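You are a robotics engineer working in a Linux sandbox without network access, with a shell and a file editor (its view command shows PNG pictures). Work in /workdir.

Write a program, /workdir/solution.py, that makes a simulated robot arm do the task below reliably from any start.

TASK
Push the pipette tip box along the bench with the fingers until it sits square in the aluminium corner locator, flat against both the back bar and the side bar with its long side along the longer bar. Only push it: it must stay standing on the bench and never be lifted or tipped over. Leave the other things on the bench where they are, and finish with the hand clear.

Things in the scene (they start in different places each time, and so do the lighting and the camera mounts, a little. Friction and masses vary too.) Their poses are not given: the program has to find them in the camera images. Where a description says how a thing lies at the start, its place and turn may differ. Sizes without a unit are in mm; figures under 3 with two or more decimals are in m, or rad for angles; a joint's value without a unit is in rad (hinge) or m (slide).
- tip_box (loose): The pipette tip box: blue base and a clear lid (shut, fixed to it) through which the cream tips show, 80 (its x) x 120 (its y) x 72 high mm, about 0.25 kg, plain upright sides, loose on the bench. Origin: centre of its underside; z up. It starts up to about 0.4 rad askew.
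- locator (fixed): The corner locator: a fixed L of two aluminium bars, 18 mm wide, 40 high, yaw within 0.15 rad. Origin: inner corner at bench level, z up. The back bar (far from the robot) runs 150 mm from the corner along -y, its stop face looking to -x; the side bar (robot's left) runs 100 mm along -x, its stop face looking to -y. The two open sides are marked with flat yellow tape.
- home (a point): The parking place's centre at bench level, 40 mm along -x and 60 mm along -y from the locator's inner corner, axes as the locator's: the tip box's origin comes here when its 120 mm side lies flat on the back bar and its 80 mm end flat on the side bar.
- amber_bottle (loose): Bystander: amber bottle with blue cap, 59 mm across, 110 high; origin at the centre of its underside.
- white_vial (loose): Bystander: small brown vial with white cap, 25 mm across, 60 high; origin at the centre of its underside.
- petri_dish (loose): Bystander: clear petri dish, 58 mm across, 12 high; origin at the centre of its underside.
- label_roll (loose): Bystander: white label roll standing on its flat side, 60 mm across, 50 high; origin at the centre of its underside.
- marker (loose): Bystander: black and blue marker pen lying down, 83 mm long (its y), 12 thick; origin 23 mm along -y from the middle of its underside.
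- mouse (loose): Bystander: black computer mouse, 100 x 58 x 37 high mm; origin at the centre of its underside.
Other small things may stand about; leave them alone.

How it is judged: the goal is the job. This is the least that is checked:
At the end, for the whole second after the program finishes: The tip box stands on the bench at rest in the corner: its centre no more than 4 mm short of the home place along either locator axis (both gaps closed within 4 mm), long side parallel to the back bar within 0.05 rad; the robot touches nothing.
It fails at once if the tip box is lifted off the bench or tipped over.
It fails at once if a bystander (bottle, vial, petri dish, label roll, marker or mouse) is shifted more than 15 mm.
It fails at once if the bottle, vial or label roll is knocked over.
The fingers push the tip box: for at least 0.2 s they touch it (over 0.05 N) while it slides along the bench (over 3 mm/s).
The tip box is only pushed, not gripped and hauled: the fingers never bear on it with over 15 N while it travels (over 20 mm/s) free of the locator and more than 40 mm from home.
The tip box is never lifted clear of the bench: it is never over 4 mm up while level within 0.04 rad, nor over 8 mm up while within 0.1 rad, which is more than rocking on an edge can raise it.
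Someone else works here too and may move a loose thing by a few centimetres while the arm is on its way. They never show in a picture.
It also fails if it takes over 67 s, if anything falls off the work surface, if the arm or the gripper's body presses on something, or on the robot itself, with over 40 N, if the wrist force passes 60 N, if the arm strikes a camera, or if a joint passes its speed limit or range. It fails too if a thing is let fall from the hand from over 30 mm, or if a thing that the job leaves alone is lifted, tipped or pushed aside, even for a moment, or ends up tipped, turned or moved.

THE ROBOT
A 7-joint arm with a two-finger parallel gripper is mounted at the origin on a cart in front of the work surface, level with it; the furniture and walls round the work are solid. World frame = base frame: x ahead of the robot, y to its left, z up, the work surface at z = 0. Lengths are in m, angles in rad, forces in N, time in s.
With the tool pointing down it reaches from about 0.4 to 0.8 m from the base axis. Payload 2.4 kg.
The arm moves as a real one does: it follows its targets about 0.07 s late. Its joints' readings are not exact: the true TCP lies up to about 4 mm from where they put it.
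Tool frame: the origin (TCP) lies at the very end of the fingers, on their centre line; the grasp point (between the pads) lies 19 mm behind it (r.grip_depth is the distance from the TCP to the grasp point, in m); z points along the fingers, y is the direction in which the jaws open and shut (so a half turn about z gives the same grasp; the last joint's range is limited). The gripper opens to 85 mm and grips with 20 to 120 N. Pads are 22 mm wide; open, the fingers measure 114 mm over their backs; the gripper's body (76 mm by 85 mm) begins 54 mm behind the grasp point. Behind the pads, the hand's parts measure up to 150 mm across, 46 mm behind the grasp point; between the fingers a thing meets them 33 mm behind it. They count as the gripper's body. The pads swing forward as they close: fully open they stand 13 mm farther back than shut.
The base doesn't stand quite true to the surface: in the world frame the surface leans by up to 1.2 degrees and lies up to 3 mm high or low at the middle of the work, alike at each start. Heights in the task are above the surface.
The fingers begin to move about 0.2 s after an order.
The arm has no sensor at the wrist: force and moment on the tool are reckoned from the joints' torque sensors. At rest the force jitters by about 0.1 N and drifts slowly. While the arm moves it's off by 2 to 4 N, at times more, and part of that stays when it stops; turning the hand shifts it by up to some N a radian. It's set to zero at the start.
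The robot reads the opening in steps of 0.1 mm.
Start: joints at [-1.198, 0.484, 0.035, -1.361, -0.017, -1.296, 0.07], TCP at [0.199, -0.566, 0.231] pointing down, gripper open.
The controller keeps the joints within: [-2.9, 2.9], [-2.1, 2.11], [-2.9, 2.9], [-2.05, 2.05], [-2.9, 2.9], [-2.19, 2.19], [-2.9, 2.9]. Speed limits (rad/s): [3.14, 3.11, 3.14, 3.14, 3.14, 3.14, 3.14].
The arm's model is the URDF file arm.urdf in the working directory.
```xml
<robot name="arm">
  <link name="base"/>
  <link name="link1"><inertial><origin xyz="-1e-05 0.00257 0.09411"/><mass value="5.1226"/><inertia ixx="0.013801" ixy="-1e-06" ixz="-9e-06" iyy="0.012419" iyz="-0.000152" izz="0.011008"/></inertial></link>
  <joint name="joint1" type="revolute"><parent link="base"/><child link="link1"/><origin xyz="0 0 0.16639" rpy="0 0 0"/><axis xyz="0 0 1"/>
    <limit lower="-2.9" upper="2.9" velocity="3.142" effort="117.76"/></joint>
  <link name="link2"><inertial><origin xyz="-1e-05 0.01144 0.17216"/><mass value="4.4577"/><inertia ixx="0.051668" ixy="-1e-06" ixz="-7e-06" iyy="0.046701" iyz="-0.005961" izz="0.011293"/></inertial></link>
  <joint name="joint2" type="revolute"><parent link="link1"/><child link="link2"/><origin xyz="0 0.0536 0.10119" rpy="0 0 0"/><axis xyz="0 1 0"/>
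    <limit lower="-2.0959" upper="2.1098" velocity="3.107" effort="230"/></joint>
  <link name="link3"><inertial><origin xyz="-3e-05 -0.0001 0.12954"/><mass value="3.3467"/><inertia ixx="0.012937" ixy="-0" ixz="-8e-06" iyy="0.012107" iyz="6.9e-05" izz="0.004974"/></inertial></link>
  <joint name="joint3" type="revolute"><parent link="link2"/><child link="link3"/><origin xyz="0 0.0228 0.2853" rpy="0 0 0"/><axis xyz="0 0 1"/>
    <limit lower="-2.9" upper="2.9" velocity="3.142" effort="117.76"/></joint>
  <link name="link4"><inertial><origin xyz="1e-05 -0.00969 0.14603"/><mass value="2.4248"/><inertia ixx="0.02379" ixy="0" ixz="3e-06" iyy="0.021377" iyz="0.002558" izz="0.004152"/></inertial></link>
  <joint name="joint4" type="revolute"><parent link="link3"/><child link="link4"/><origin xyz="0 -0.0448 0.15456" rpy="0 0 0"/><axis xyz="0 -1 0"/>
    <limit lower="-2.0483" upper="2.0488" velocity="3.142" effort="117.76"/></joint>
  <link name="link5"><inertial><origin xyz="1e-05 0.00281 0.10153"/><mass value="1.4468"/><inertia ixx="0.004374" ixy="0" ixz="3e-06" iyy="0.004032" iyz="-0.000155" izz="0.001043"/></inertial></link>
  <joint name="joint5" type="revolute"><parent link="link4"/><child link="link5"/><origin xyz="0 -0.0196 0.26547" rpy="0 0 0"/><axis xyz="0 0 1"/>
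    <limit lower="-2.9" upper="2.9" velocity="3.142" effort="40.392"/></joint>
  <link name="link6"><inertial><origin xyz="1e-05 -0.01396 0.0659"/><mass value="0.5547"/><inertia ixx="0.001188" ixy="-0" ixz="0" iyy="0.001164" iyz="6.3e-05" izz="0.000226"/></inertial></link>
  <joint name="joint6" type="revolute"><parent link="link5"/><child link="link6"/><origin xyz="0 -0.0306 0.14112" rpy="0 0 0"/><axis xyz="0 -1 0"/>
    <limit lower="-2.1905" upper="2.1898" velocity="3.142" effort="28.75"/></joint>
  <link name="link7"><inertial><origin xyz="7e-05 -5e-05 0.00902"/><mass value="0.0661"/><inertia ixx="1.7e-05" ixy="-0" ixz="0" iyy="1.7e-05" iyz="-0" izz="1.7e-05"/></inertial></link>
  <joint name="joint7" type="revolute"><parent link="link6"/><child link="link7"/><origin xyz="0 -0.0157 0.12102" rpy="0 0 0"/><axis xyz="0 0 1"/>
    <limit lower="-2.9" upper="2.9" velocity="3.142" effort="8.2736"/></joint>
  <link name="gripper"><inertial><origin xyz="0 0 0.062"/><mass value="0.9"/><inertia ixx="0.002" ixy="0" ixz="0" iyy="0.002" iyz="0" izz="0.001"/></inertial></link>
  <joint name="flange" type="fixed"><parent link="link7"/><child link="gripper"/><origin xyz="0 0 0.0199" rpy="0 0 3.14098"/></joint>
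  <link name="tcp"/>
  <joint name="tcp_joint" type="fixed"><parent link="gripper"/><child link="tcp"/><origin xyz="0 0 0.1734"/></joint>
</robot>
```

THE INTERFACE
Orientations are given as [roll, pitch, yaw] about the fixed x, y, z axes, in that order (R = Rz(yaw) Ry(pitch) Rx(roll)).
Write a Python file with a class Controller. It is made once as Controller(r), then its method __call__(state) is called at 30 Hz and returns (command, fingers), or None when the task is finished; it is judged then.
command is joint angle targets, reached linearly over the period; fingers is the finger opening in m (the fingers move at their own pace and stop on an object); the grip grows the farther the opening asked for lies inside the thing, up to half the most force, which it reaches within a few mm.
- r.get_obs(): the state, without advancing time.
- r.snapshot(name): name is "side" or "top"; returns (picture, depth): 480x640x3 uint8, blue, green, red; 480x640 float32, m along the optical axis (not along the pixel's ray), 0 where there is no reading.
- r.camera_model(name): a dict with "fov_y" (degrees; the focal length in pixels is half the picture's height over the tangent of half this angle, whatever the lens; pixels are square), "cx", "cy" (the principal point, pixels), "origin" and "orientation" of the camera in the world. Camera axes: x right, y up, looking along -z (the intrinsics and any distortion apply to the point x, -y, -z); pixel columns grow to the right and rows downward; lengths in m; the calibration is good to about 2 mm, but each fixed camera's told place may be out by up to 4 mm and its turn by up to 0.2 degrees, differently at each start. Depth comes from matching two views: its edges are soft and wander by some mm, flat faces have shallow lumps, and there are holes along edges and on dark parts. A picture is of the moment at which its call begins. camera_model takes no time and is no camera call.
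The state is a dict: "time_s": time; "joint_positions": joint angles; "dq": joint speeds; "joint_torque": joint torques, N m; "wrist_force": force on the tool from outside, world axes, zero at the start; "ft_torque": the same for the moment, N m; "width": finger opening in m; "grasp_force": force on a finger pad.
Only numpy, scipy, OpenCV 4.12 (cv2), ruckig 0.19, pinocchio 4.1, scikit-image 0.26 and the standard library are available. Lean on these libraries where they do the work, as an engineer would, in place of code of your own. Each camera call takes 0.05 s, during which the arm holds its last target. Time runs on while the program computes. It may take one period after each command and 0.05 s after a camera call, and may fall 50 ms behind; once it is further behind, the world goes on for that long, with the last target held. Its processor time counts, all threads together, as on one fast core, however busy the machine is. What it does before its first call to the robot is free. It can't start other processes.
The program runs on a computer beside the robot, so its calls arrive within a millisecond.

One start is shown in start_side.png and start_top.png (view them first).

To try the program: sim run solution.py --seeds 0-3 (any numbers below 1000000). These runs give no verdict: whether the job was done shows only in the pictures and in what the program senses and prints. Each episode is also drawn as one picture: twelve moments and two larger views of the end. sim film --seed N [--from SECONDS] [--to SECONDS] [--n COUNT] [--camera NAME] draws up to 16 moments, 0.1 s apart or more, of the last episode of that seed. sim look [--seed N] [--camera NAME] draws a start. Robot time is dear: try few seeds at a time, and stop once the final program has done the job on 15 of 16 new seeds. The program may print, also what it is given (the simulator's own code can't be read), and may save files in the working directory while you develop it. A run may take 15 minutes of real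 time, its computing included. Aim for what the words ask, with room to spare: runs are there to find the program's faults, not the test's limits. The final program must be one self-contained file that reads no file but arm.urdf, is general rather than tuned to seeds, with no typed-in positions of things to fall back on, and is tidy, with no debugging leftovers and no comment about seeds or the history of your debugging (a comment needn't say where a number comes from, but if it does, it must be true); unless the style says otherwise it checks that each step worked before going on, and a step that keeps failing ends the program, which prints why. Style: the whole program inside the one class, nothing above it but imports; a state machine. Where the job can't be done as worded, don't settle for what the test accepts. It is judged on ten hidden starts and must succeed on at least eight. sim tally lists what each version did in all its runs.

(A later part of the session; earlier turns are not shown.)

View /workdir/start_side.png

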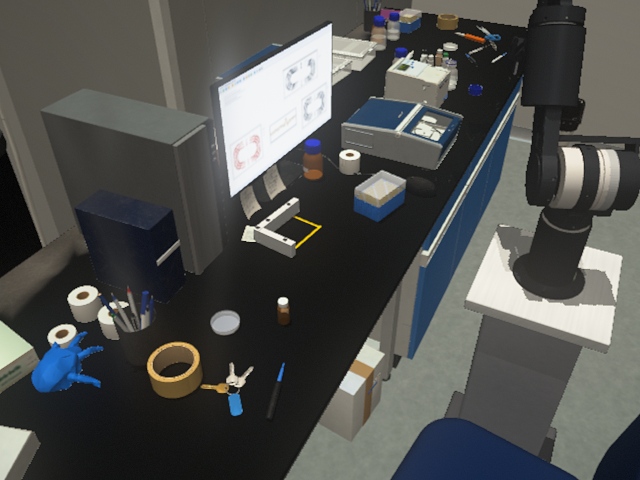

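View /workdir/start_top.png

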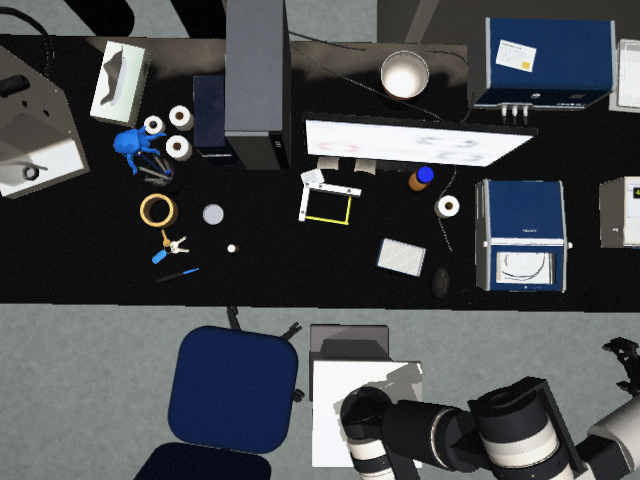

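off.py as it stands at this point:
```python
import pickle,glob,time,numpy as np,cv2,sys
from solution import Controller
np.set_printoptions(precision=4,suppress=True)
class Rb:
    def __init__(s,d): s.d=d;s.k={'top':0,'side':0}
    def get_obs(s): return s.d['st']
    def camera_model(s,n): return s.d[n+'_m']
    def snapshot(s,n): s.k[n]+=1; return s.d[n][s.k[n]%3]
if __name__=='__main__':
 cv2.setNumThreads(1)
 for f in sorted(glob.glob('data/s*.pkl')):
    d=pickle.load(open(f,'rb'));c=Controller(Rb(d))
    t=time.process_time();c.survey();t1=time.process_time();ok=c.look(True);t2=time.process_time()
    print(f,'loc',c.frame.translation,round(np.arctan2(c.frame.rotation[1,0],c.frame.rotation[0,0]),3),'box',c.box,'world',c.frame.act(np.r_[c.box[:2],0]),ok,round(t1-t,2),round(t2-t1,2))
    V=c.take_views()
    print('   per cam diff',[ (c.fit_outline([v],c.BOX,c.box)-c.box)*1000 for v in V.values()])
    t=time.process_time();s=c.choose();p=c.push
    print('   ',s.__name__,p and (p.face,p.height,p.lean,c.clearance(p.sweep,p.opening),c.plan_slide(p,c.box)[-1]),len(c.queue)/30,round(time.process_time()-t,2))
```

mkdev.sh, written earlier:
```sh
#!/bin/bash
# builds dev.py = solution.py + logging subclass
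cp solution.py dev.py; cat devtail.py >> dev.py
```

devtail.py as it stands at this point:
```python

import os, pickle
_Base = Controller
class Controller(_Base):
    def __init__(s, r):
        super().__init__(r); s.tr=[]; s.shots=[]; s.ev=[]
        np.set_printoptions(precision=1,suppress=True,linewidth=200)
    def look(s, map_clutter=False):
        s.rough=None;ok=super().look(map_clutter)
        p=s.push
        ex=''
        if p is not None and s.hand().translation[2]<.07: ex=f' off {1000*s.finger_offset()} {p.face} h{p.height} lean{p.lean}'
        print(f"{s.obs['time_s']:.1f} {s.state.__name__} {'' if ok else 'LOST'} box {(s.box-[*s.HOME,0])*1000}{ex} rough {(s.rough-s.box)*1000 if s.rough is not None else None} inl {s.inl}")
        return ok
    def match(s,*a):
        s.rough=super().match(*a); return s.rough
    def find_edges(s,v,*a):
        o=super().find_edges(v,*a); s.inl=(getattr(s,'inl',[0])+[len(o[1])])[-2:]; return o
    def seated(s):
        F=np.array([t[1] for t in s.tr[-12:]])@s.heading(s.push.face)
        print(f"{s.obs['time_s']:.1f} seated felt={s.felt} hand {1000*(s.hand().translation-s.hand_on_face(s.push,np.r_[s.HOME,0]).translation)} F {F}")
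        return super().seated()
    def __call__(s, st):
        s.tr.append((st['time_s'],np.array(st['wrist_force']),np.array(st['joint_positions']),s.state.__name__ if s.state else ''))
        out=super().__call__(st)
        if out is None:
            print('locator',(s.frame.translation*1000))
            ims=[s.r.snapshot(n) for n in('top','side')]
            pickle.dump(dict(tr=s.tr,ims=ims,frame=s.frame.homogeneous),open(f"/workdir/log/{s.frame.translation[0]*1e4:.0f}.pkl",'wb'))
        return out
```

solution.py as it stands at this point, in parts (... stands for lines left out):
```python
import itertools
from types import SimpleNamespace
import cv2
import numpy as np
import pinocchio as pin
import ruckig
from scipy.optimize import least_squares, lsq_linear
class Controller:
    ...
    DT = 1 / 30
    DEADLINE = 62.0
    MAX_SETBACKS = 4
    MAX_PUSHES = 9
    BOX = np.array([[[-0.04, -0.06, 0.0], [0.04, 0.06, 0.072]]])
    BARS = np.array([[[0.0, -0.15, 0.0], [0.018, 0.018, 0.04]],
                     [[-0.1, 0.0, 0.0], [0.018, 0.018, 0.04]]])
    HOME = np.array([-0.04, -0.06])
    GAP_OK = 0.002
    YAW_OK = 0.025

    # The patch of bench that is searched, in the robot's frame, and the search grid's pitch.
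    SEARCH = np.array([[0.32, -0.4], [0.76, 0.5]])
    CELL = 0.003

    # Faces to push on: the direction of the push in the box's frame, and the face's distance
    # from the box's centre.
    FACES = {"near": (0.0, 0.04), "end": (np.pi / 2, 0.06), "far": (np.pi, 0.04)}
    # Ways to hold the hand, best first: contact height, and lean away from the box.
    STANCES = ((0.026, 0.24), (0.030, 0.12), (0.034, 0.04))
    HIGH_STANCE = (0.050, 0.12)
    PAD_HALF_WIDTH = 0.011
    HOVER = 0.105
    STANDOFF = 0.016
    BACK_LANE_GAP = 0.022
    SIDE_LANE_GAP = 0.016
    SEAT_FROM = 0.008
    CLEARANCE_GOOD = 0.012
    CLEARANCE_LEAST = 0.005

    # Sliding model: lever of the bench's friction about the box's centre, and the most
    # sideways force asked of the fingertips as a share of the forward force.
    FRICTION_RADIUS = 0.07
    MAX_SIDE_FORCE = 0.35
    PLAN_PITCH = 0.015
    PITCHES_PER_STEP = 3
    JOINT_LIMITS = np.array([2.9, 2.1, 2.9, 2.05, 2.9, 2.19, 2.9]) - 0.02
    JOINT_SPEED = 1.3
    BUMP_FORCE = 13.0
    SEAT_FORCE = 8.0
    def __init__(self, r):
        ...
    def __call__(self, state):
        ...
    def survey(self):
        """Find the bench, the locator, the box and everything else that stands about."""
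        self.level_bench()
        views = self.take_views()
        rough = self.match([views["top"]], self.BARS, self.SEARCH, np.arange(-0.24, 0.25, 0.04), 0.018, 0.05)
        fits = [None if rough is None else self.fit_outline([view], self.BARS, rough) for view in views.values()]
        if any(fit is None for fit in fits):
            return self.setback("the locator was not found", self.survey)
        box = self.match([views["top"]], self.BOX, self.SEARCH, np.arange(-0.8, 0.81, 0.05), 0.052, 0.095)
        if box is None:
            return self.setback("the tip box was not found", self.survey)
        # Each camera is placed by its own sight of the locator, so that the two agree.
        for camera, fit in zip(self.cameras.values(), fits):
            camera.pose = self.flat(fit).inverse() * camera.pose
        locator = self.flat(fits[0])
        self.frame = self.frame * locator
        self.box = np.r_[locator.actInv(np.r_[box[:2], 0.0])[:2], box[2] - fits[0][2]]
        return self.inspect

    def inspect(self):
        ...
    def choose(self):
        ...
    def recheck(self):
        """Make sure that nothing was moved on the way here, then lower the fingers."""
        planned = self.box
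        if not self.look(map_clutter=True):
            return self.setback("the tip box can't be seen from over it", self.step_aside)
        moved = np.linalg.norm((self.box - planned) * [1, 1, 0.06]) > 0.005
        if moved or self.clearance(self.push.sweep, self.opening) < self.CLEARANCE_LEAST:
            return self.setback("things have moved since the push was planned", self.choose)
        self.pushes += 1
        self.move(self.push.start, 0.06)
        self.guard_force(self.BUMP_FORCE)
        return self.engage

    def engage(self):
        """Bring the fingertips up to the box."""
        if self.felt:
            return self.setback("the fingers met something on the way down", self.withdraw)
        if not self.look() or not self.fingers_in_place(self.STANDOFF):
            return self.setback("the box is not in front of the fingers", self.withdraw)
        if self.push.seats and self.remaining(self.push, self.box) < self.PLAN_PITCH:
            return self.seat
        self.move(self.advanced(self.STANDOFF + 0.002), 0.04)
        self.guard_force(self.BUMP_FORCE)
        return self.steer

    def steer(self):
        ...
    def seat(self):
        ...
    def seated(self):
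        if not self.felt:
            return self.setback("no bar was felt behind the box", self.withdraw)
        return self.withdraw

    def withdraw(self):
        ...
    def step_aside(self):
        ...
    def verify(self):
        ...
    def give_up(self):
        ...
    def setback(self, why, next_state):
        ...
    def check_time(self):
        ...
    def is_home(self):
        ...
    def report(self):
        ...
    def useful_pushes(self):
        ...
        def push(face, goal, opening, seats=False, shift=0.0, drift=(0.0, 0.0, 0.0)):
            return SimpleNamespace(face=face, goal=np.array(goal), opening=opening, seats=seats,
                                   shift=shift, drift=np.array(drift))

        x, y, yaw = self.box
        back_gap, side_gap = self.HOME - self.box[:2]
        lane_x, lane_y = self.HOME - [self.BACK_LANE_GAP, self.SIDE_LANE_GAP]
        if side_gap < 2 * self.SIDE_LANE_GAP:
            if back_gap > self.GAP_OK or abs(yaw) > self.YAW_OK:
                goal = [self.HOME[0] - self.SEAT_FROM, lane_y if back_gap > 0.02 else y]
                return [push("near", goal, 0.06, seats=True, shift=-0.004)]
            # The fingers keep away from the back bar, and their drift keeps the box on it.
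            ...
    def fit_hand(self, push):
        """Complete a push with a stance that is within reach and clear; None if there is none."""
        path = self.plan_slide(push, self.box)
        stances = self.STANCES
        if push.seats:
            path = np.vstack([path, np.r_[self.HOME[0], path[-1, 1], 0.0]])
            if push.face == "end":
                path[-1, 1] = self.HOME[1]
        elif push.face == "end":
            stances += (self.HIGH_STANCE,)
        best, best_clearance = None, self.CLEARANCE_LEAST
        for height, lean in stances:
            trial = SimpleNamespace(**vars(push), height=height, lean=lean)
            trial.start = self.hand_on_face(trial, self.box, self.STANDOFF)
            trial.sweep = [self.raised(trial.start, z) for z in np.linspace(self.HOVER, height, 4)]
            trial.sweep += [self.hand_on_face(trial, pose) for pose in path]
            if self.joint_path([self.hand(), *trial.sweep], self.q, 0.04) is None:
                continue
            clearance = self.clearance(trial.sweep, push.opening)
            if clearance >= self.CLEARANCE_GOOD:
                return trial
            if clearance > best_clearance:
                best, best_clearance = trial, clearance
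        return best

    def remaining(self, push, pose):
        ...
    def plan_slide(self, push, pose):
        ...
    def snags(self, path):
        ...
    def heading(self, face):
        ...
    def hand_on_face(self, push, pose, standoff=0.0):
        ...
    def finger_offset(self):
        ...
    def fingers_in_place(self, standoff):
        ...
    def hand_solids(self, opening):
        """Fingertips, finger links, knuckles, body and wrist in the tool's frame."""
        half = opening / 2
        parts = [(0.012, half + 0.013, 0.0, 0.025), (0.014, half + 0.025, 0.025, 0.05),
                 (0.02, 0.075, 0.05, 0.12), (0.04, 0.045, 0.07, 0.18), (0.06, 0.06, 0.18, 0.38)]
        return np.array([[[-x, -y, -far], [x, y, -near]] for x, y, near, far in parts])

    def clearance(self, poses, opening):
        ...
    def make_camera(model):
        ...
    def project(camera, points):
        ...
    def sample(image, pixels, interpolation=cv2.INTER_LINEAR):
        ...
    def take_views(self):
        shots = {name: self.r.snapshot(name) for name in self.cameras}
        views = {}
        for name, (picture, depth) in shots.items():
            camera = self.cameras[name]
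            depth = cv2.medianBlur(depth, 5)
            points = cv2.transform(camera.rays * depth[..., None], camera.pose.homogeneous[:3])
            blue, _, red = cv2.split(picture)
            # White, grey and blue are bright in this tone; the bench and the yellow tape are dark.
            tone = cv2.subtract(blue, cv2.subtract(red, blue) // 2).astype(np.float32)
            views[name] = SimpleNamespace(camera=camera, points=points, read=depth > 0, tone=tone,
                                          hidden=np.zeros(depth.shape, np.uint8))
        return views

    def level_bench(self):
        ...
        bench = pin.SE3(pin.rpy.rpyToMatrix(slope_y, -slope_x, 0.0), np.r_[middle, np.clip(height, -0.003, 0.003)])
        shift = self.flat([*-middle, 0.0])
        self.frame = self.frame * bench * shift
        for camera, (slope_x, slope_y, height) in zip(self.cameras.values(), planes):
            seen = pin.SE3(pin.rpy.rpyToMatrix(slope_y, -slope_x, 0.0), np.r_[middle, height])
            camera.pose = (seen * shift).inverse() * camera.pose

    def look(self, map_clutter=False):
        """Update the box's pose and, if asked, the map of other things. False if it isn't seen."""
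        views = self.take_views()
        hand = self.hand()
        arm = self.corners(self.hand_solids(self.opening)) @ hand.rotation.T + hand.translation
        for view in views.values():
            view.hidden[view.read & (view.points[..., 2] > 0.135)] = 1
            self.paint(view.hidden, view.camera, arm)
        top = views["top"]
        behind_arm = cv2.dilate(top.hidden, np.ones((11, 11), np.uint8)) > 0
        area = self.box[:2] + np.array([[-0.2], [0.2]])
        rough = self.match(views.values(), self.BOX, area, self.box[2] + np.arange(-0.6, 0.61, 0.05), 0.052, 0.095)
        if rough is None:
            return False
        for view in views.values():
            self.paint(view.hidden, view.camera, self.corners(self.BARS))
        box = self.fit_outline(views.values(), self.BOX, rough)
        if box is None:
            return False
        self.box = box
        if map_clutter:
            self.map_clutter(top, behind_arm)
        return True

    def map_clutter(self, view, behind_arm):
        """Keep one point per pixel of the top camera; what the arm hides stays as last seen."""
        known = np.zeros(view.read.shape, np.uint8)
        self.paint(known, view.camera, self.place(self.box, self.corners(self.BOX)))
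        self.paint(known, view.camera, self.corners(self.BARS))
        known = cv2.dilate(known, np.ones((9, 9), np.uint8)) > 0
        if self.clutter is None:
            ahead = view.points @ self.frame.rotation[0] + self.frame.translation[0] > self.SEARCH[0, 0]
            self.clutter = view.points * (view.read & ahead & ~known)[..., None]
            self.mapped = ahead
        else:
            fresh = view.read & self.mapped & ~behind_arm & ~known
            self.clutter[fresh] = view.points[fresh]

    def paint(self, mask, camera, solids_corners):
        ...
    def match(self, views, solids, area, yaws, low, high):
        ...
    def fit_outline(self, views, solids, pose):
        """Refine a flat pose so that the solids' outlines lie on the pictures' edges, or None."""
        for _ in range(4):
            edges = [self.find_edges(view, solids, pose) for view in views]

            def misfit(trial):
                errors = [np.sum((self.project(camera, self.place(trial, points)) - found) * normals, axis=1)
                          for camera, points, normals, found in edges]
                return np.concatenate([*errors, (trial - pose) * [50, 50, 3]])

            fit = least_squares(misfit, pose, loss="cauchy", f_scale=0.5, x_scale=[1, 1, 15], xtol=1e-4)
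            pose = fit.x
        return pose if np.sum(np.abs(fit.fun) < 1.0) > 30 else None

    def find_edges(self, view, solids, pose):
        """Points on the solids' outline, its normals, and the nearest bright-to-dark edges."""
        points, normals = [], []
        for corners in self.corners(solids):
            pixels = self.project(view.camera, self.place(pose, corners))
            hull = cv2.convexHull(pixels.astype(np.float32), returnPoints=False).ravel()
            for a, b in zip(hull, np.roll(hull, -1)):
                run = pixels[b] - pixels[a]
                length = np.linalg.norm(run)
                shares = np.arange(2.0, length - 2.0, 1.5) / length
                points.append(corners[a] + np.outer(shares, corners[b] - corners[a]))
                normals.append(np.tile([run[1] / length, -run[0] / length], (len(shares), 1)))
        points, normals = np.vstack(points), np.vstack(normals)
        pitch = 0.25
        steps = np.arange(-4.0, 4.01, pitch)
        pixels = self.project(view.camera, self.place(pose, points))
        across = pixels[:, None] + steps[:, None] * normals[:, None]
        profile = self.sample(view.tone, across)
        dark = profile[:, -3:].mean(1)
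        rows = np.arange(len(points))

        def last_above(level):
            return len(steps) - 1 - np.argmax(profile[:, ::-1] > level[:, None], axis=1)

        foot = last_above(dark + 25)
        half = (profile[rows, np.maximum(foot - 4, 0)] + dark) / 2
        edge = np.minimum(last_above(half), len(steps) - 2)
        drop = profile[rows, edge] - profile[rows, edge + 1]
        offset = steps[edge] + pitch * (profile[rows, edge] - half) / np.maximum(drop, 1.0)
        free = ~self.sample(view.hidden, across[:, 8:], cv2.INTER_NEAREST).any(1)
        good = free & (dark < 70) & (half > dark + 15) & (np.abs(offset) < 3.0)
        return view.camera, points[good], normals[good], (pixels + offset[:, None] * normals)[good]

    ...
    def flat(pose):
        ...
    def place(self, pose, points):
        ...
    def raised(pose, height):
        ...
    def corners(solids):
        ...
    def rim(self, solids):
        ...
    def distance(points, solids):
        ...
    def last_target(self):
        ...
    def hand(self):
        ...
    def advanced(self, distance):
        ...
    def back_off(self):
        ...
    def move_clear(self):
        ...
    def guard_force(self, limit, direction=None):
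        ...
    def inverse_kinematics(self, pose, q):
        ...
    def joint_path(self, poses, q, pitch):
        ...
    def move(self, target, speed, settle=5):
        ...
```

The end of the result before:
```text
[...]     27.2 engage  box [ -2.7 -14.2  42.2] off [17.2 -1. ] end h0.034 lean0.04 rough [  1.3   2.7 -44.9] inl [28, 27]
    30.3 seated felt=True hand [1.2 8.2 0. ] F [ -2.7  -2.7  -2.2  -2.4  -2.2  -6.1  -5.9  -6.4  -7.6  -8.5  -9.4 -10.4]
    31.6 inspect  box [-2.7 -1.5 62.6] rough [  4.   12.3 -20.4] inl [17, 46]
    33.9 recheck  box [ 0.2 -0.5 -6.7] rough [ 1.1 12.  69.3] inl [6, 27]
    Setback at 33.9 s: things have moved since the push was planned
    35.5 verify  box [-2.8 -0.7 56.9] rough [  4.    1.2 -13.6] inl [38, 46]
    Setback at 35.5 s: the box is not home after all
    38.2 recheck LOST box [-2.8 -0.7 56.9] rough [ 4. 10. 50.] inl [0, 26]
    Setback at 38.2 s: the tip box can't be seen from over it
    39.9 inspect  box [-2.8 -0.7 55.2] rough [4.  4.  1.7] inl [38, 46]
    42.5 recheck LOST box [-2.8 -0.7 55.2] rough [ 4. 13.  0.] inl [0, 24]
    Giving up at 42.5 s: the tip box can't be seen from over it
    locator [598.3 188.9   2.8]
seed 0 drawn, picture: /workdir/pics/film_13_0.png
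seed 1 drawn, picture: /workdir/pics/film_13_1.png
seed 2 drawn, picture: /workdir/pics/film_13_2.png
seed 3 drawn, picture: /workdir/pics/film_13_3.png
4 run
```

```bash
cd /workdir; sim film --seed 3 --from 20.5 --to 31 --n 12 --camera side; python3 -c "
import pickle,cv2,numpy as np,glob
o=[]
for f in ['5983','5515','6100','6653']:
  d=pickle.load(open(glob.glob('log/'+f[:3]+'*.pkl')[0],'rb'))
  o.append(np.hstack([cv2.resize(d['ims'][0][0][170:260,270:370],None,fx=5,fy=5,interpolation=cv2.INTER_CUBIC),cv2.resize(d['ims'][1][0][195:285,220:350],None,fx=5,fy=5,interpolation=cv2.INTER_CUBIC)]))
cv2.imwrite('z.png',np.vstack(o))
"; ls pics
```

View /workdir/z.png

```text
picture: /workdir/pics/part_0_3.png
film_13_0.png
film_13_1.png
film_13_2.png
film_13_3.png
film_9_1.png
part_0_3.png
```

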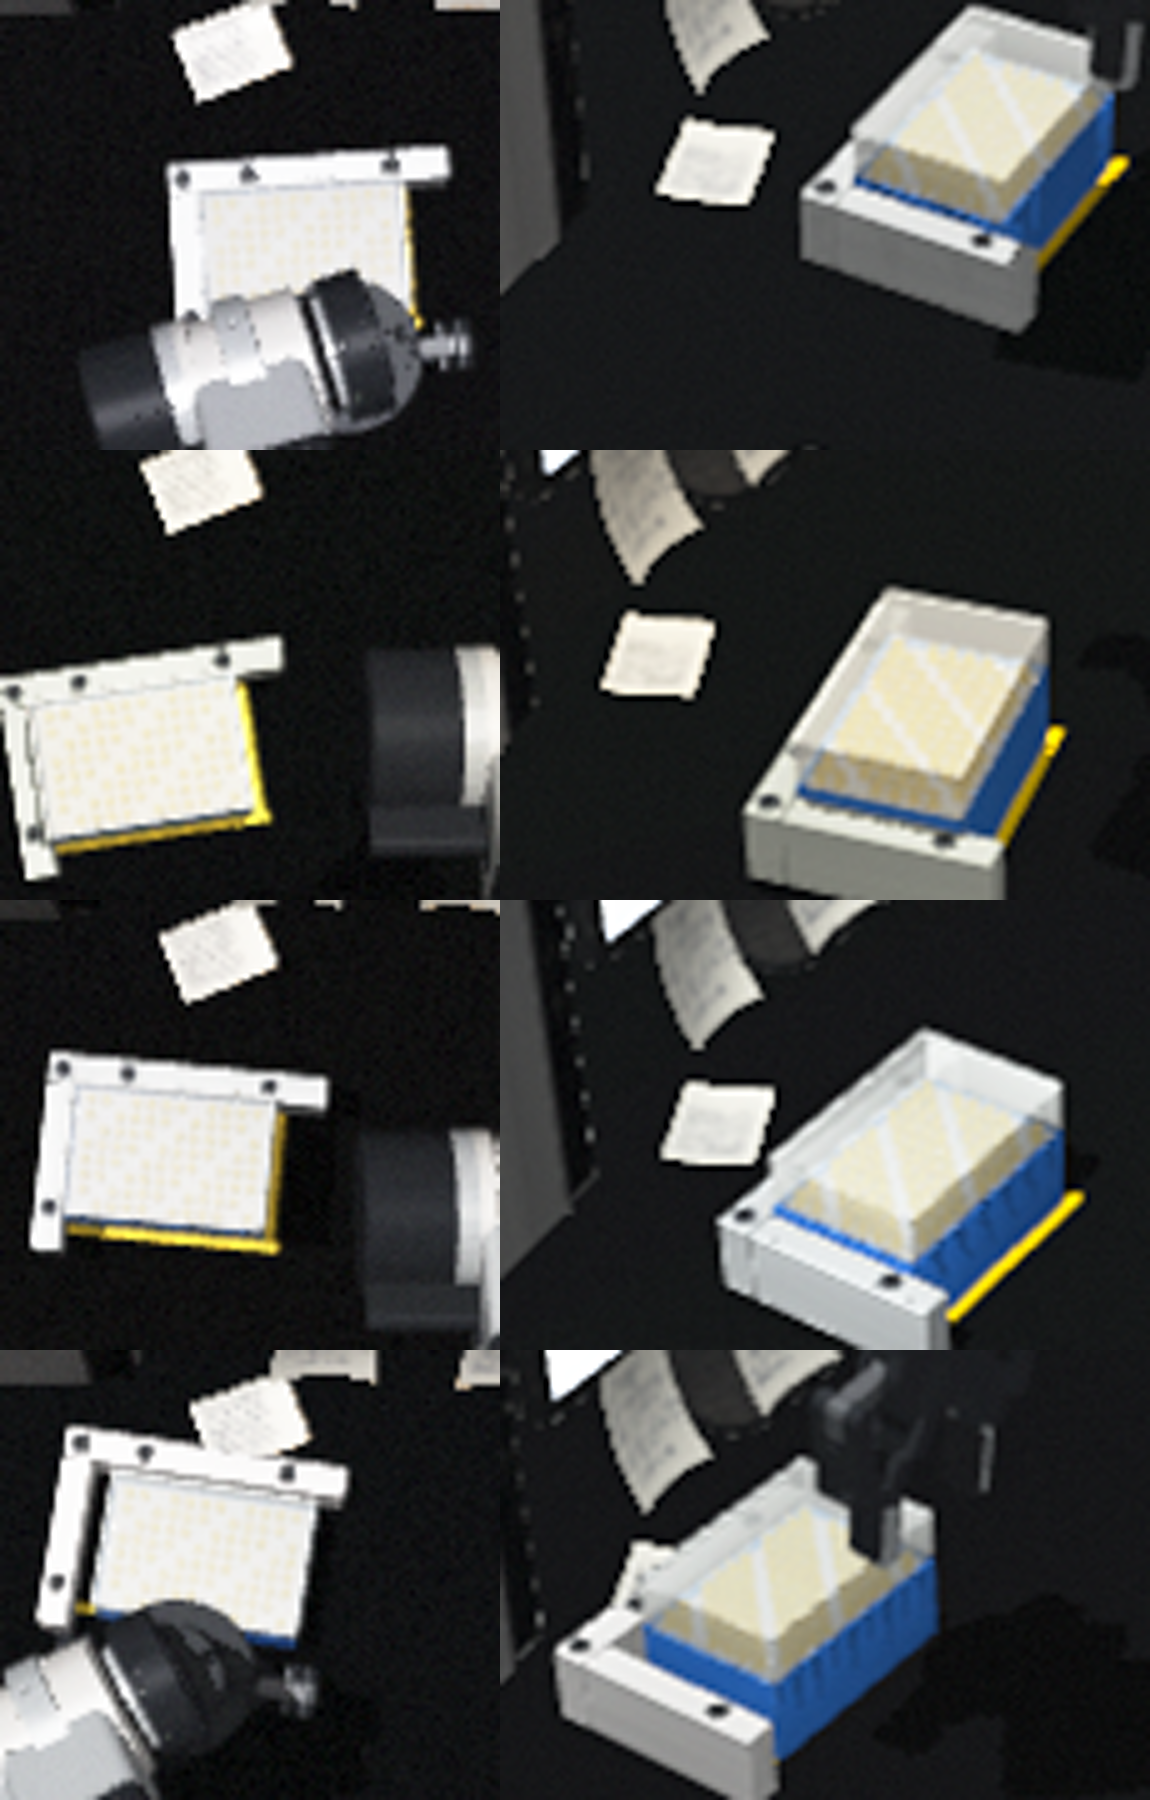

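```bash
cd /workdir; cat > ov.py <<'E'
from off import *
def setup(f,lg):
    d=pickle.load(open(glob.glob(f)[0],'rb'));c=Controller(Rb(d));c.survey();c.look(True)
    L=pickle.load(open(glob.glob(lg)[0],'rb'))
    c.r.d={**d,'top':[L['ims'][0]]*3,'side':[L['ims'][1]]*3};c.q=L['tr'][-1][2]
    return c,L
def overlay(c,L,pose):
    V={}
    fe=c.find_edges
    def spy(v,*a):
        o=fe(v,*a);V[id(v.camera)]=(v,o);return o
    c.find_edges=spy;c.box=np.array(pose);print(c.look(),(c.box-[*c.HOME,0])*1000)
    out=[]
    for (v,o),im in zip(V.values(),L['ims']):
        ctr=c.project(v.camera,np.array([-.04,-.06,.03])).astype(int);x0,y0=ctr-45
        t=np.clip(v.tone*1.5,0,255).astype(np.uint8);t=cv2.cvtColor(t,8);t[v.hidden>0,2]=150
        z=cv2.resize(t[y0:y0+90,x0:x0+90],None,fx=8,fy=8,interpolation=0)
        P=lambda p:tuple(((p-[x0,y0]+.5)*8).astype(int))
        for p in o[3]: cv2.circle(z,P(p),2,(0,255,0),-1)
        for cs in c.corners(c.BOX):
            h=cv2.convexHull(np.array([P(p) for p in c.project(v.camera,c.place([-.04,-.06,0],cs))],np.int32));cv2.polylines(z,[h],True,(255,0,255),1)
        for cs in c.corners(c.BARS):
            h=cv2.convexHull(np.array([P(p) for p in c.project(v.camera,cs)],np.int32));cv2.polylines(z,[h],True,(255,255,0),1)
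        out.append(z)
    return np.hstack(out)
if __name__=='__main__':
  o=[]
  for f,lg in(('data/s2*','log/598*'),('data/s1*','log/610*')):
    c,L=setup(f,lg);o.append(overlay(c,L,[-.04,-.06,0]))
  cv2.imwrite('z.png',np.vstack(o))
E
python3 ov.py
```

View /workdir/z.png

```text
False [0. 0. 0.]
True [ 0.5658 -0.7139  7.5517]
```

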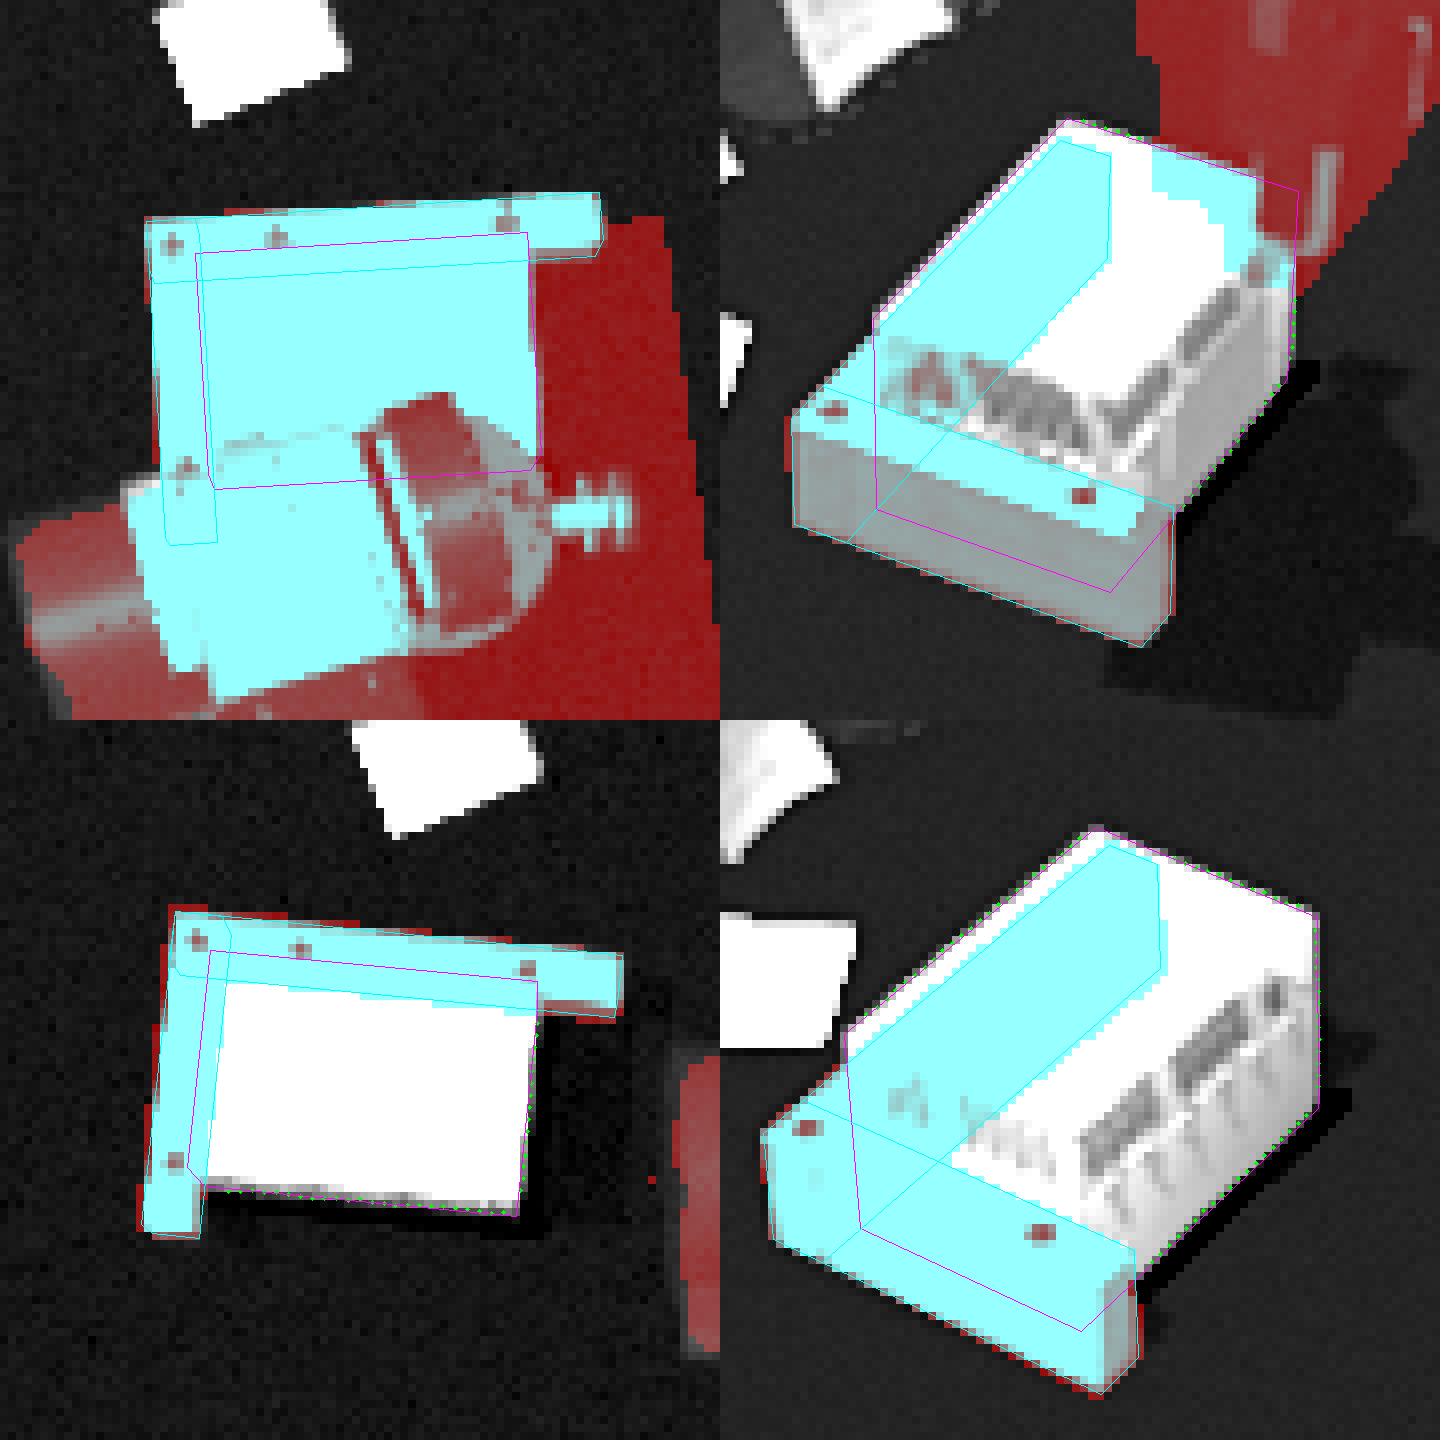

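```bash
cd /workdir; cat > p.py <<'E'
from ov import *
c,L=setup('data/s2*','log/598*')
V=c.take_views()
for v in V.values():
    v.hidden[v.read&(v.points[...,2]>.135)]=1;c.paint(v.hidden,v.camera,c.corners(c.BARS))
for init in([1,3,50],[0,0,0],[-3,-1,56],[4,4,100]):
    p=np.array(init)/1000+[*c.HOME,0]
    r=c.fit_outline(V.values(),c.BOX,p);print(init,(r-[*c.HOME,0])*1000)
for v in V.values():
  for p in ([-.04,-.06,0],[-.0428,-.0607,.056]):
    cam,pts,n,f=c.find_edges(v,c.BOX,np.array(p))
    e=((f-c.project(cam,c.place(p,pts)))*n).sum(1)
    print(p);print(' '.join(f'({a[0]*1e3:.0f},{a[1]*1e3:.0f},{a[2]*1e3:.0f}){b:+.1f}' for a,b in zip(pts,e)))
E
python3 p.py
```

```text
[1, 3, 50] [-0.3794 -0.7206  2.1136]
[0, 0, 0] [-0.3962 -0.7321  2.6278]
[-3, -1, 56] [-0.3942 -0.7105  2.5506]
[4, 4, 100] [-0.4154 -0.7741  4.2417]
[-0.04, -0.06, 0]
(26,-60,72)+0.1 (21,-60,72)+0.2 (17,-60,72)+0.0 (12,-60,72)-0.2 (8,-60,72)-0.2 (4,-60,72)+0.1 (-1,-60,72)+0.2 (-5,-60,72)+0.3 (-9,-60,72)+0.1 (-14,-60,72)+0.5 (-18,-60,72)+0.2 (-22,-60,72)+0.3 (-27,-60,72)-0.0 (-31,-60,72)-0.2
[-0.0428, -0.0607, 0.056]
(26,-60,72)+0.3 (21,-60,72)+0.3 (17,-60,72)+0.2 (12,-60,72)-0.0 (8,-60,72)-0.2 (4,-60,72)-0.2 (-1,-60,72)-0.1 (-5,-60,72)-0.1 (-9,-60,72)-0.2 (-14,-60,72)-0.1 (-18,-60,72)-0.4 (-22,-60,72)-0.5 (-27,-60,72)-0.8 (-31,-60,72)-1.0
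[-0.04, -0.06, 0]
(-40,-60,43)+0.2 (-40,-60,38)+0.1 (-40,-60,34)+0.3 (-40,-60,29)+0.4 (-40,-60,25)+0.3 (-40,-60,20)+0.4 (-40,-60,15)+0.4 (-40,-60,11)+0.3 (-40,-60,6)+0.0 (-40,-53,0)-0.1 (-40,-48,0)-0.1 (-40,-43,0)+0.0 (-40,-37,0)-0.0 (-40,-32,0)-0.1 (-40,-27,0)-0.1 (-40,-22,0)+0.1 (-40,-17,0)+0.3 (-40,-12,0)+0.1 (-40,-6,0)+0.1 (-40,-1,0)+0.0 (-40,4,0)+0.3 (-40,9,0)+0.2 (35,-60,72)+0.3 (31,-60,72)+0.4 (27,-60,72)+0.3 (23,-60,72)+0.4 (19,-60,72)+0.2 (15,-60,72)+0.5 (11,-60,72)+0.2 (7,-60,72)+0.4 (3,-60,72)+0.2 (-1,-60,72)+0.3 (-5,-60,72)+0.5 (-9,-60,72)+0.4 (-13,-60,72)+0.4 (-17,-60,72)+0.3 (-21,-60,72)+0.4 (-25,-60,72)+0.9
[-0.0428, -0.0607, 0.056]
(-40,-60,48)+2.9 (-40,-60,43)-0.0 (-40,-60,38)-0.1 (-40,-60,34)-0.0 (-40,-60,29)+0.1 (-40,-60,25)+0.1 (-40,-60,20)+0.1 (-40,-60,15)+0.2 (-40,-60,11)+0.1 (-40,-60,6)-0.2 (-40,-53,0)-0.3 (-40,-48,0)-0.3 (-40,-42,0)-0.3 (-40,-37,0)-0.1 (-40,-31,0)-0.3 (-40,-26,0)-0.4 (-40,-21,0)-0.4 (-40,-15,0)-0.5 (-40,-10,0)-0.6 (-40,-5,0)-0.8 (-40,1,0)-0.9 (-40,6,0)-1.0 (-40,11,0)-1.0 (-40,17,0)-1.2 (35,-60,72)+0.5 (31,-60,72)+0.7 (27,-60,72)+0.5 (23,-60,72)+0.5 (19,-60,72)+0.4 (15,-60,72)+0.5 (11,-60,72)+0.3 (7,-60,72)+0.2 (4,-60,72)+0.2 (-0,-60,72)+0.0 (-4,-60,72)+0.2 (-8,-60,72)+0.2 (-12,-60,72)+0.1 (-16,-60,72)-0.0 (-20,-60,72)-0.0 (-24,-60,72)+0.4
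```

```bash
cd /workdir; python3 - <<'E'
s=open('solution.py').read()
def rep(a,b):
    global s
    assert s.count(a)==1,a
    s=s.replace(a,b)
a=s.index('    def look(');b=s.index('    def map_clutter')
s=s[:a]+'''    def look(self, map_clutter=False):
        """Update the box's pose and, if asked, the map of other things. False if it isn't seen."""
        views = self.take_views()
        hand = self.hand()
        gripper = self.corners(self.hand_solids(self.opening)[:-1]) @ hand.rotation.T + hand.translation
        for view in views.values():
            view.hidden = cv2.dilate(np.uint8(view.read & (view.points[..., 2] > 0.135)), np.ones((3, 3), np.uint8))
            self.paint(view.hidden, view.camera, gripper)
        behind_arm = cv2.dilate(views["top"].hidden, np.ones((13, 13), np.uint8)) > 0
        area = self.box[:2] + np.array([[-0.2], [0.2]])
        rough = self.match(views.values(), self.BOX, area, self.box[2] + np.arange(-0.6, 0.61, 0.05), 0.052, 0.095)
        for view in views.values():
            self.paint(view.hidden, view.camera, self.corners(self.BARS))
        fits = [self.fit_outline(views.values(), self.BOX, guess) for guess in (self.box, rough) if guess is not None]
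        support, box = max(fits, key=lambda fit: fit[0])
        if support < self.LEAST_SUPPORT:
            return False
        self.box = box
        if map_clutter:
            self.map_clutter(views["top"], behind_arm)
        return True

'''+s[b:]
rep('''        fits = [None if rough is None else self.fit_outline([view], self.BARS, rough) for view in views.values()]
        if any(fit is None for fit in fits):
            return self.setback("the locator was not found", self.survey)
''','''        if rough is None:
            return self.setback("the locator was not found", self.survey)
        supports, fits = zip(*(self.fit_outline([view], self.BARS, rough) for view in views.values()))
        if min(supports) < 2 * self.LEAST_SUPPORT:
            return self.setback("the locator's outline was not found in both cameras", self.survey)
''')
rep('''        """Refine a flat pose so that the solids' outlines lie on the pictures' edges, or None."""''','''        """Lay the solids' outline on the pictures' edges: how many points fit, and the flat pose."""''')
rep('''        return pose if np.sum(np.abs(fit.fun) < 1.0) > 30 else None''','''        return np.sum(np.abs(fit.fun[:-3]) < 0.7), pose''')
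rep('''    CELL = 0.003
''','''    CELL = 0.003
    LEAST_SUPPORT = 20
''')
rep('cv2.subtract(red, blue) // 2)','cv2.subtract(red, blue))')
rep('''        free = ~self.sample(view.hidden, across[:, 8:], cv2.INTER_NEAREST).any(1)
''','''        hidden = self.sample(view.hidden, across, cv2.INTER_NEAREST) > 0
        free = ~np.any(hidden & (steps > offset[:, None] - 1.25), axis=1)
''')
rep('''        self.guard_force(self.BUMP_FORCE)
        return self.steer

    def seat''','''        self.guard_force(self.BUMP_FORCE)
        self.box = goal
        return self.steer

    def seat''')
rep('''            return self.setback("no bar was felt behind the box", self.withdraw)
''','''            return self.setback("no bar was felt behind the box", self.withdraw)
        axis = int(self.push.face == "end")
        self.box[axis], self.box[2] = self.HOME[axis], 0.0
''')
rep('''parts = [(0.012, half + 0.013, 0.0, 0.025), (0.014, half + 0.025, 0.025, 0.05),''','''parts = [(0.012, half + 0.0145, 0.0, 0.033), (0.014, half + 0.03, 0.033, 0.05),''')
rep('''                return [push("near", goal, 0.06, seats=True, shift=-0.004)]
''','''                closer = [push("near", [min(x + 0.06, lane_x), lane_y], 0.06)] if x < lane_x - 0.01 else []
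                return [push("near", goal, 0.06, seats=True, shift=-0.004), *closer]
''')
rep('''        if push.seats:
            path = np.vstack''','''        if push.seats:
            # An upright finger would bear on the lid and rock the box over the bar.
            stances = stances[:-1]
            path = np.vstack''')
rep('(0.030, 0.12), (0.034','(0.028, 0.15), (0.034')
rep('self.remaining(self.push, self.box) < self.PLAN_PITCH:','self.remaining(self.push, self.box) < self.SEAT_WITHIN:')
rep('''    SEAT_FROM = 0.008
''','''    SEAT_FROM = 0.010
    SEAT_WITHIN = 0.020
''')
open('solution.py','w').write(s)
s=open('devtail.py').read()
rep("        s.rough=None;ok=super().look(map_clutter)\n","        s.rough=None;s.sup=[];prior=s.box.copy();ok=super().look(map_clutter)\n        s.shots.append(dict(t=s.obs['time_s'],q=s.q,op=s.opening,prior=prior,box=s.box.copy(),ims=s.last,state=s.state.__name__))\n")
rep("inl {s.inl}","inl {s.inl} sup {s.sup}")
rep("    def seated(s):",'''    def fit_outline(s,*a):
        o=super().fit_outline(*a); s.sup=getattr(s,'sup',[])+[int(o[0])]; return o
    def seated(s):''')
rep("        super().__init__(r);","""        class W:
            get_obs=staticmethod(r.get_obs); camera_model=staticmethod(r.camera_model)
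            @staticmethod
            def snapshot(n):
                o=r.snapshot(n); s.last={**getattr(s,'last',{}),n:o}; return o
        super().__init__(W);""")
rep("dict(tr=s.tr,","dict(shots=s.shots,cams={n:c.pose.homogeneous for n,c in s.cameras.items()},models={n:s.r.camera_model(n) for n in s.cameras},tr=s.tr,")
open('devtail.py','w').write(s)
E
rm log/*; ./mkdev.sh; sim run dev.py --seeds 0,3 || sim run dev.py --seeds 3
```

```text
seed 0: stopped at 33.41 s: the program stopped with an error, or used up its computing time (33.41 s, 0.31 s of it while the program computed)
  peaks (forces smoothed over 0.04 s; joint_speed as a share of its limit): {'wrist_N': 14.06, 'joint_speed': 0.39}
  printed:
    Traceback (most recent call last):
      File "/workdir/dev.py", line 720, in __call__
        pickle.dump(dict(shots=s.shots,cams={n:c.pose.homogeneous for n,c in s.cameras.items()},models={n:s.r.camera_model(n) for n in s.cameras},tr=s.tr,ims=ims,frame=s.frame.homogeneous),open(f"/workdir/log/{s.frame.translation[0]*1e4:.0f}.pkl",'wb'))
        ~~~~~~~~~~~^^^^^^^^^^^^^^^^^^^^^^^^^^^^^^^^^^^^^^^^^^^^^^^^^^^^^^^^^^^^^^^^^^^^^^^^^^^^^^^^^^^^^^^^^^^^^^^^^^^^^^^^^^^^^^^^^^^^^^^^^^^^^^^^^^^^^^^^^^^^^^^^^^^^^^^^^^^^^^^^^^^^^^^^^^^^^^^^^^^^^^^^^^^^^^^^^^^^^^^^^^^^^^^^^^^^^^^^^^^^^^^^^^^^^^^^^^
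    OSError: [Errno 27] File too large
    0.0 inspect  box [ -72.5 -208.4  253.2] rough [-0.5  1.  -1.5] inl [84, 99] sup [183, 183]
    5.2 recheck  box [ -72.6 -208.4  253.1] rough [-2.   1.   0.1] inl [84, 99] sup [183, 183]
    7.1 engage  box [ -72.7 -207.6  257.1] off [16.8 -0.3] end h0.026 lean0.24 rough [ 1.2  0.2 46. ] inl [67, 72] sup [139, 139]
    8.1 steer  box [ -73.  -206.   256.8] off [ 0.4 -0.4] end h0.026 lean0.24 rough [-1.7  5.4  0.3] inl [65, 67] sup [132, 132]
    9.2 steer  box [ -77.1 -162.9   81.5] off [-0.2  0.4] end h0.026 lean0.24 rough [-1.2  4.7 97.6] inl [65, 74] sup [139, 139]
    10.4 steer  box [ -64.8 -118.2   55.6] off [0.5 0.1] end h0.026 lean0.24 rough [ 0.9  0.4 48.9] inl [64, 76] sup [139, 139]
    11.6 steer  box [-51.4 -74.6  28.5] off [0.3 0.1] end h0.026 lean0.24 rough [-2.1  4.2  0.3] inl [59, 71] sup [128, 128]
    12.8 steer  box [-36.4 -31.2   0.8] off [-0.3 -0.3] end h0.026 lean0.24 rough [ 0.6 10.6 50.8] inl [54, 47] sup [100, 100]
    13.5 steer  box [-30.9 -16.3  -1.1] off [-0.7 -0.3] end h0.026 lean0.24 rough [ 0.9  7.3 51.5] inl [36, 33] sup [68, 68]
    15.1 inspect  box [-30.8 -16.9  -0.1] rough [-2.1  4.6 48.9] inl [40, 63] sup [102, 102]
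    16.8 recheck  box [-30.1 -17.7  -0.5] rough [ 3.3  1.8 50.4] inl [42, 40] sup [82, 82]
    18.8 engage  box [-29.6 -17.7   4.7] off [17.2 -1.1] near h0.026 lean0.24 rough [  3.5   1.  -55.1] inl [42, 15] sup [57, 57]
    22.5 seated felt=True hand [  1.4 -16.9   0. ] F [ -7.9  -7.6  -7.8  -7.5  -7.7  -8.2  -7.9  -7.6  -7.8 -10.9 -12.3 -14.6]
    23.9 inspect  box [  1.1 -18.1  -2.8] rough [-3.1  1.4 52.8] inl [13, 57] sup [64, 64]
    25.4 recheck  box [  1.  -17.7  -2.1] rough [-1.9  3.6 -0.7] inl [24, 83] sup [101, 101]
    27.3 engage  box [  1.1 -18.2  -1. ] off [15.9 -0.1] end h0.028 lean0.15 rough [-2.1  4.5 48.9] inl [24, 60] sup [78, 78]
    30.2 seated felt=True hand [2.  3.4 0. ] F [-0.9 -1.1 -1.4 -0.6 -1.3 -1.1 -1.2 -1.7 -2.5 -5.4 -6.6 -8. ]
    31.6 inspect  box [ 1.  -1.4  1. ] rough [-1.9 14.4 49. ] inl [24, 73] sup [92, 92]
    33.2 verify  box [ 0.9 -0.7  0.5] rough [-1.9  3.3 50.5] inl [39, 74] sup [108, 108]
    Done at 33.2 s after 3 pushes: back gap -0.9 mm, side gap 0.7 mm, askew 0.001 rad
    locator [665.3 265.   -1.1]
seed 3: stopped at 33.24 s: the program stopped with an error, or used up its computing time (33.24 s, 0.07 s of it while the program computed)
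  peaks (forces smoothed over 0.04 s; joint_speed as a share of its limit): {'wrist_N': 11.99, 'joint_speed': 0.36}; upsets: ['tip_box was moved 25 mm at 2.8 s']
  printed:
    Traceback (most recent call last):
      File "/workdir/dev.py", line 720, in __call__
        pickle.dump(dict(shots=s.shots,cams={n:c.pose.homogeneous for n,c in s.cameras.items()},models={n:s.r.camera_model(n) for n in s.cameras},tr=s.tr,ims=ims,frame=s.frame.homogeneous),open(f"/workdir/log/{s.frame.translation[0]*1e4:.0f}.pkl",'wb'))
        ~~~~~~~~~~~^^^^^^^^^^^^^^^^^^^^^^^^^^^^^^^^^^^^^^^^^^^^^^^^^^^^^^^^^^^^^^^^^^^^^^^^^^^^^^^^^^^^^^^^^^^^^^^^^^^^^^^^^^^^^^^^^^^^^^^^^^^^^^^^^^^^^^^^^^^^^^^^^^^^^^^^^^^^^^^^^^^^^^^^^^^^^^^^^^^^^^^^^^^^^^^^^^^^^^^^^^^^^^^^^^^^^^^^^^^^^^^^^^^^^^^^^^
    OSError: [Errno 27] File too large
    0.0 inspect  box [ -29.6 -165.8 -326.9] rough [ 0.  -4.8 27.3] inl [83, 91] sup [174, 174]
    4.9 recheck  box [ -41.2 -144.1 -326.4] rough [ 0.6 -2.7 -0.4] inl [82, 98] sup [178, 178]
    Setback at 4.9 s: things have moved since the push was planned
    5.7 recheck  box [ -41.2 -144.2 -325.1] rough [ 1.  -1.9 -1.4] inl [82, 97] sup [178, 178]
    7.7 engage  box [ -41.1 -144.  -325.2] off [16.2 -0.2] end h0.026 lean0.24 rough [ 0.9 -2.3  0.1] inl [66, 76] sup [140, 140]
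    8.6 steer  box [ -41.1 -143.9 -327.2] off [-1.8  0.1] end h0.026 lean0.24 rough [4. 1. 2.] inl [63, 73] sup [134, 134]
    9.9 steer  box [ -22.3 -103.6  -22.8] off [-4.   1.2] end h0.026 lean0.24 rough [ 1.9  0.3 46.6] inl [53, 59] sup [112, 112]
    11.1 steer  box [-22.7 -59.7   5.2] off [-3.9  1.6] end h0.026 lean0.24 rough [  1.8   1.  -56.5] inl [46, 41] sup [86, 87]
    12.3 steer  box [-22.9 -15.3   3.7] off [-3.2  2.2] end h0.026 lean0.24 rough [ 4.8  3.3 46.3] inl [34, 26] sup [60, 60]
    13.8 inspect  box [-22.7 -16.3   6.3] rough [  0.9   2.  -52.6] inl [43, 58] sup [101, 101]
    16.3 recheck  box [-22.8 -16.3   5.7] rough [ 4.1  1.  50.6] inl [35, 40] sup [75, 75]
    18.3 engage  box [-22.4 -16.3   9.9] off [16.4 -0.3] near h0.026 lean0.24 rough [ 6.5  1.  95.8] inl [35, 22] sup [55, 57]
    21.6 seated felt=True hand [  5.3 -16.7  -0.1] F [ -3.2  -2.7  -2.6  -2.2  -1.8  -1.9  -2.4  -2.   -2.   -3.9  -7.3 -10.1]
    23.1 inspect  box [  0.6 -15.6  -9.6] rough [  3.4  -2.8 109.6] inl [21, 37] sup [59, 58]
    25.4 recheck  box [  1.  -16.1  -9.2] rough [ 0.6  1.5 49.6] inl [37, 54] sup [87, 87]
    27.2 engage  box [  1.1 -14.9  -1.4] off [16.7 -1.2] end h0.028 lean0.15 rough [ 0.9  2.7 42.2] inl [30, 33] sup [61, 59]
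    30.1 seated felt=True hand [ 0.9  6.4 -0. ] F [ -1.9  -2.2  -2.1  -2.2  -2.7  -2.5  -2.2  -2.6  -2.2  -2.7  -6.6 -10. ]
    31.5 inspect  box [ 1.  -1.6 -1.4] rough [-1.9 11.6 51.4] inl [24, 54] sup [77, 78]
    33.0 verify  box [ 0.8 -0.7 -5.2] rough [ 1.1  6.1 53.8] inl [37, 50] sup [84, 84]
    Done at 33.0 s after 3 pushes: back gap -0.8 mm, side gap 0.7 mm, askew -0.005 rad
    locator [598.3 188.8   2.6]
seed 0 drawn, picture: /workdir/pics/film_15_0.png
seed 3 drawn, picture: /workdir/pics/film_15_3.png
2 run
```

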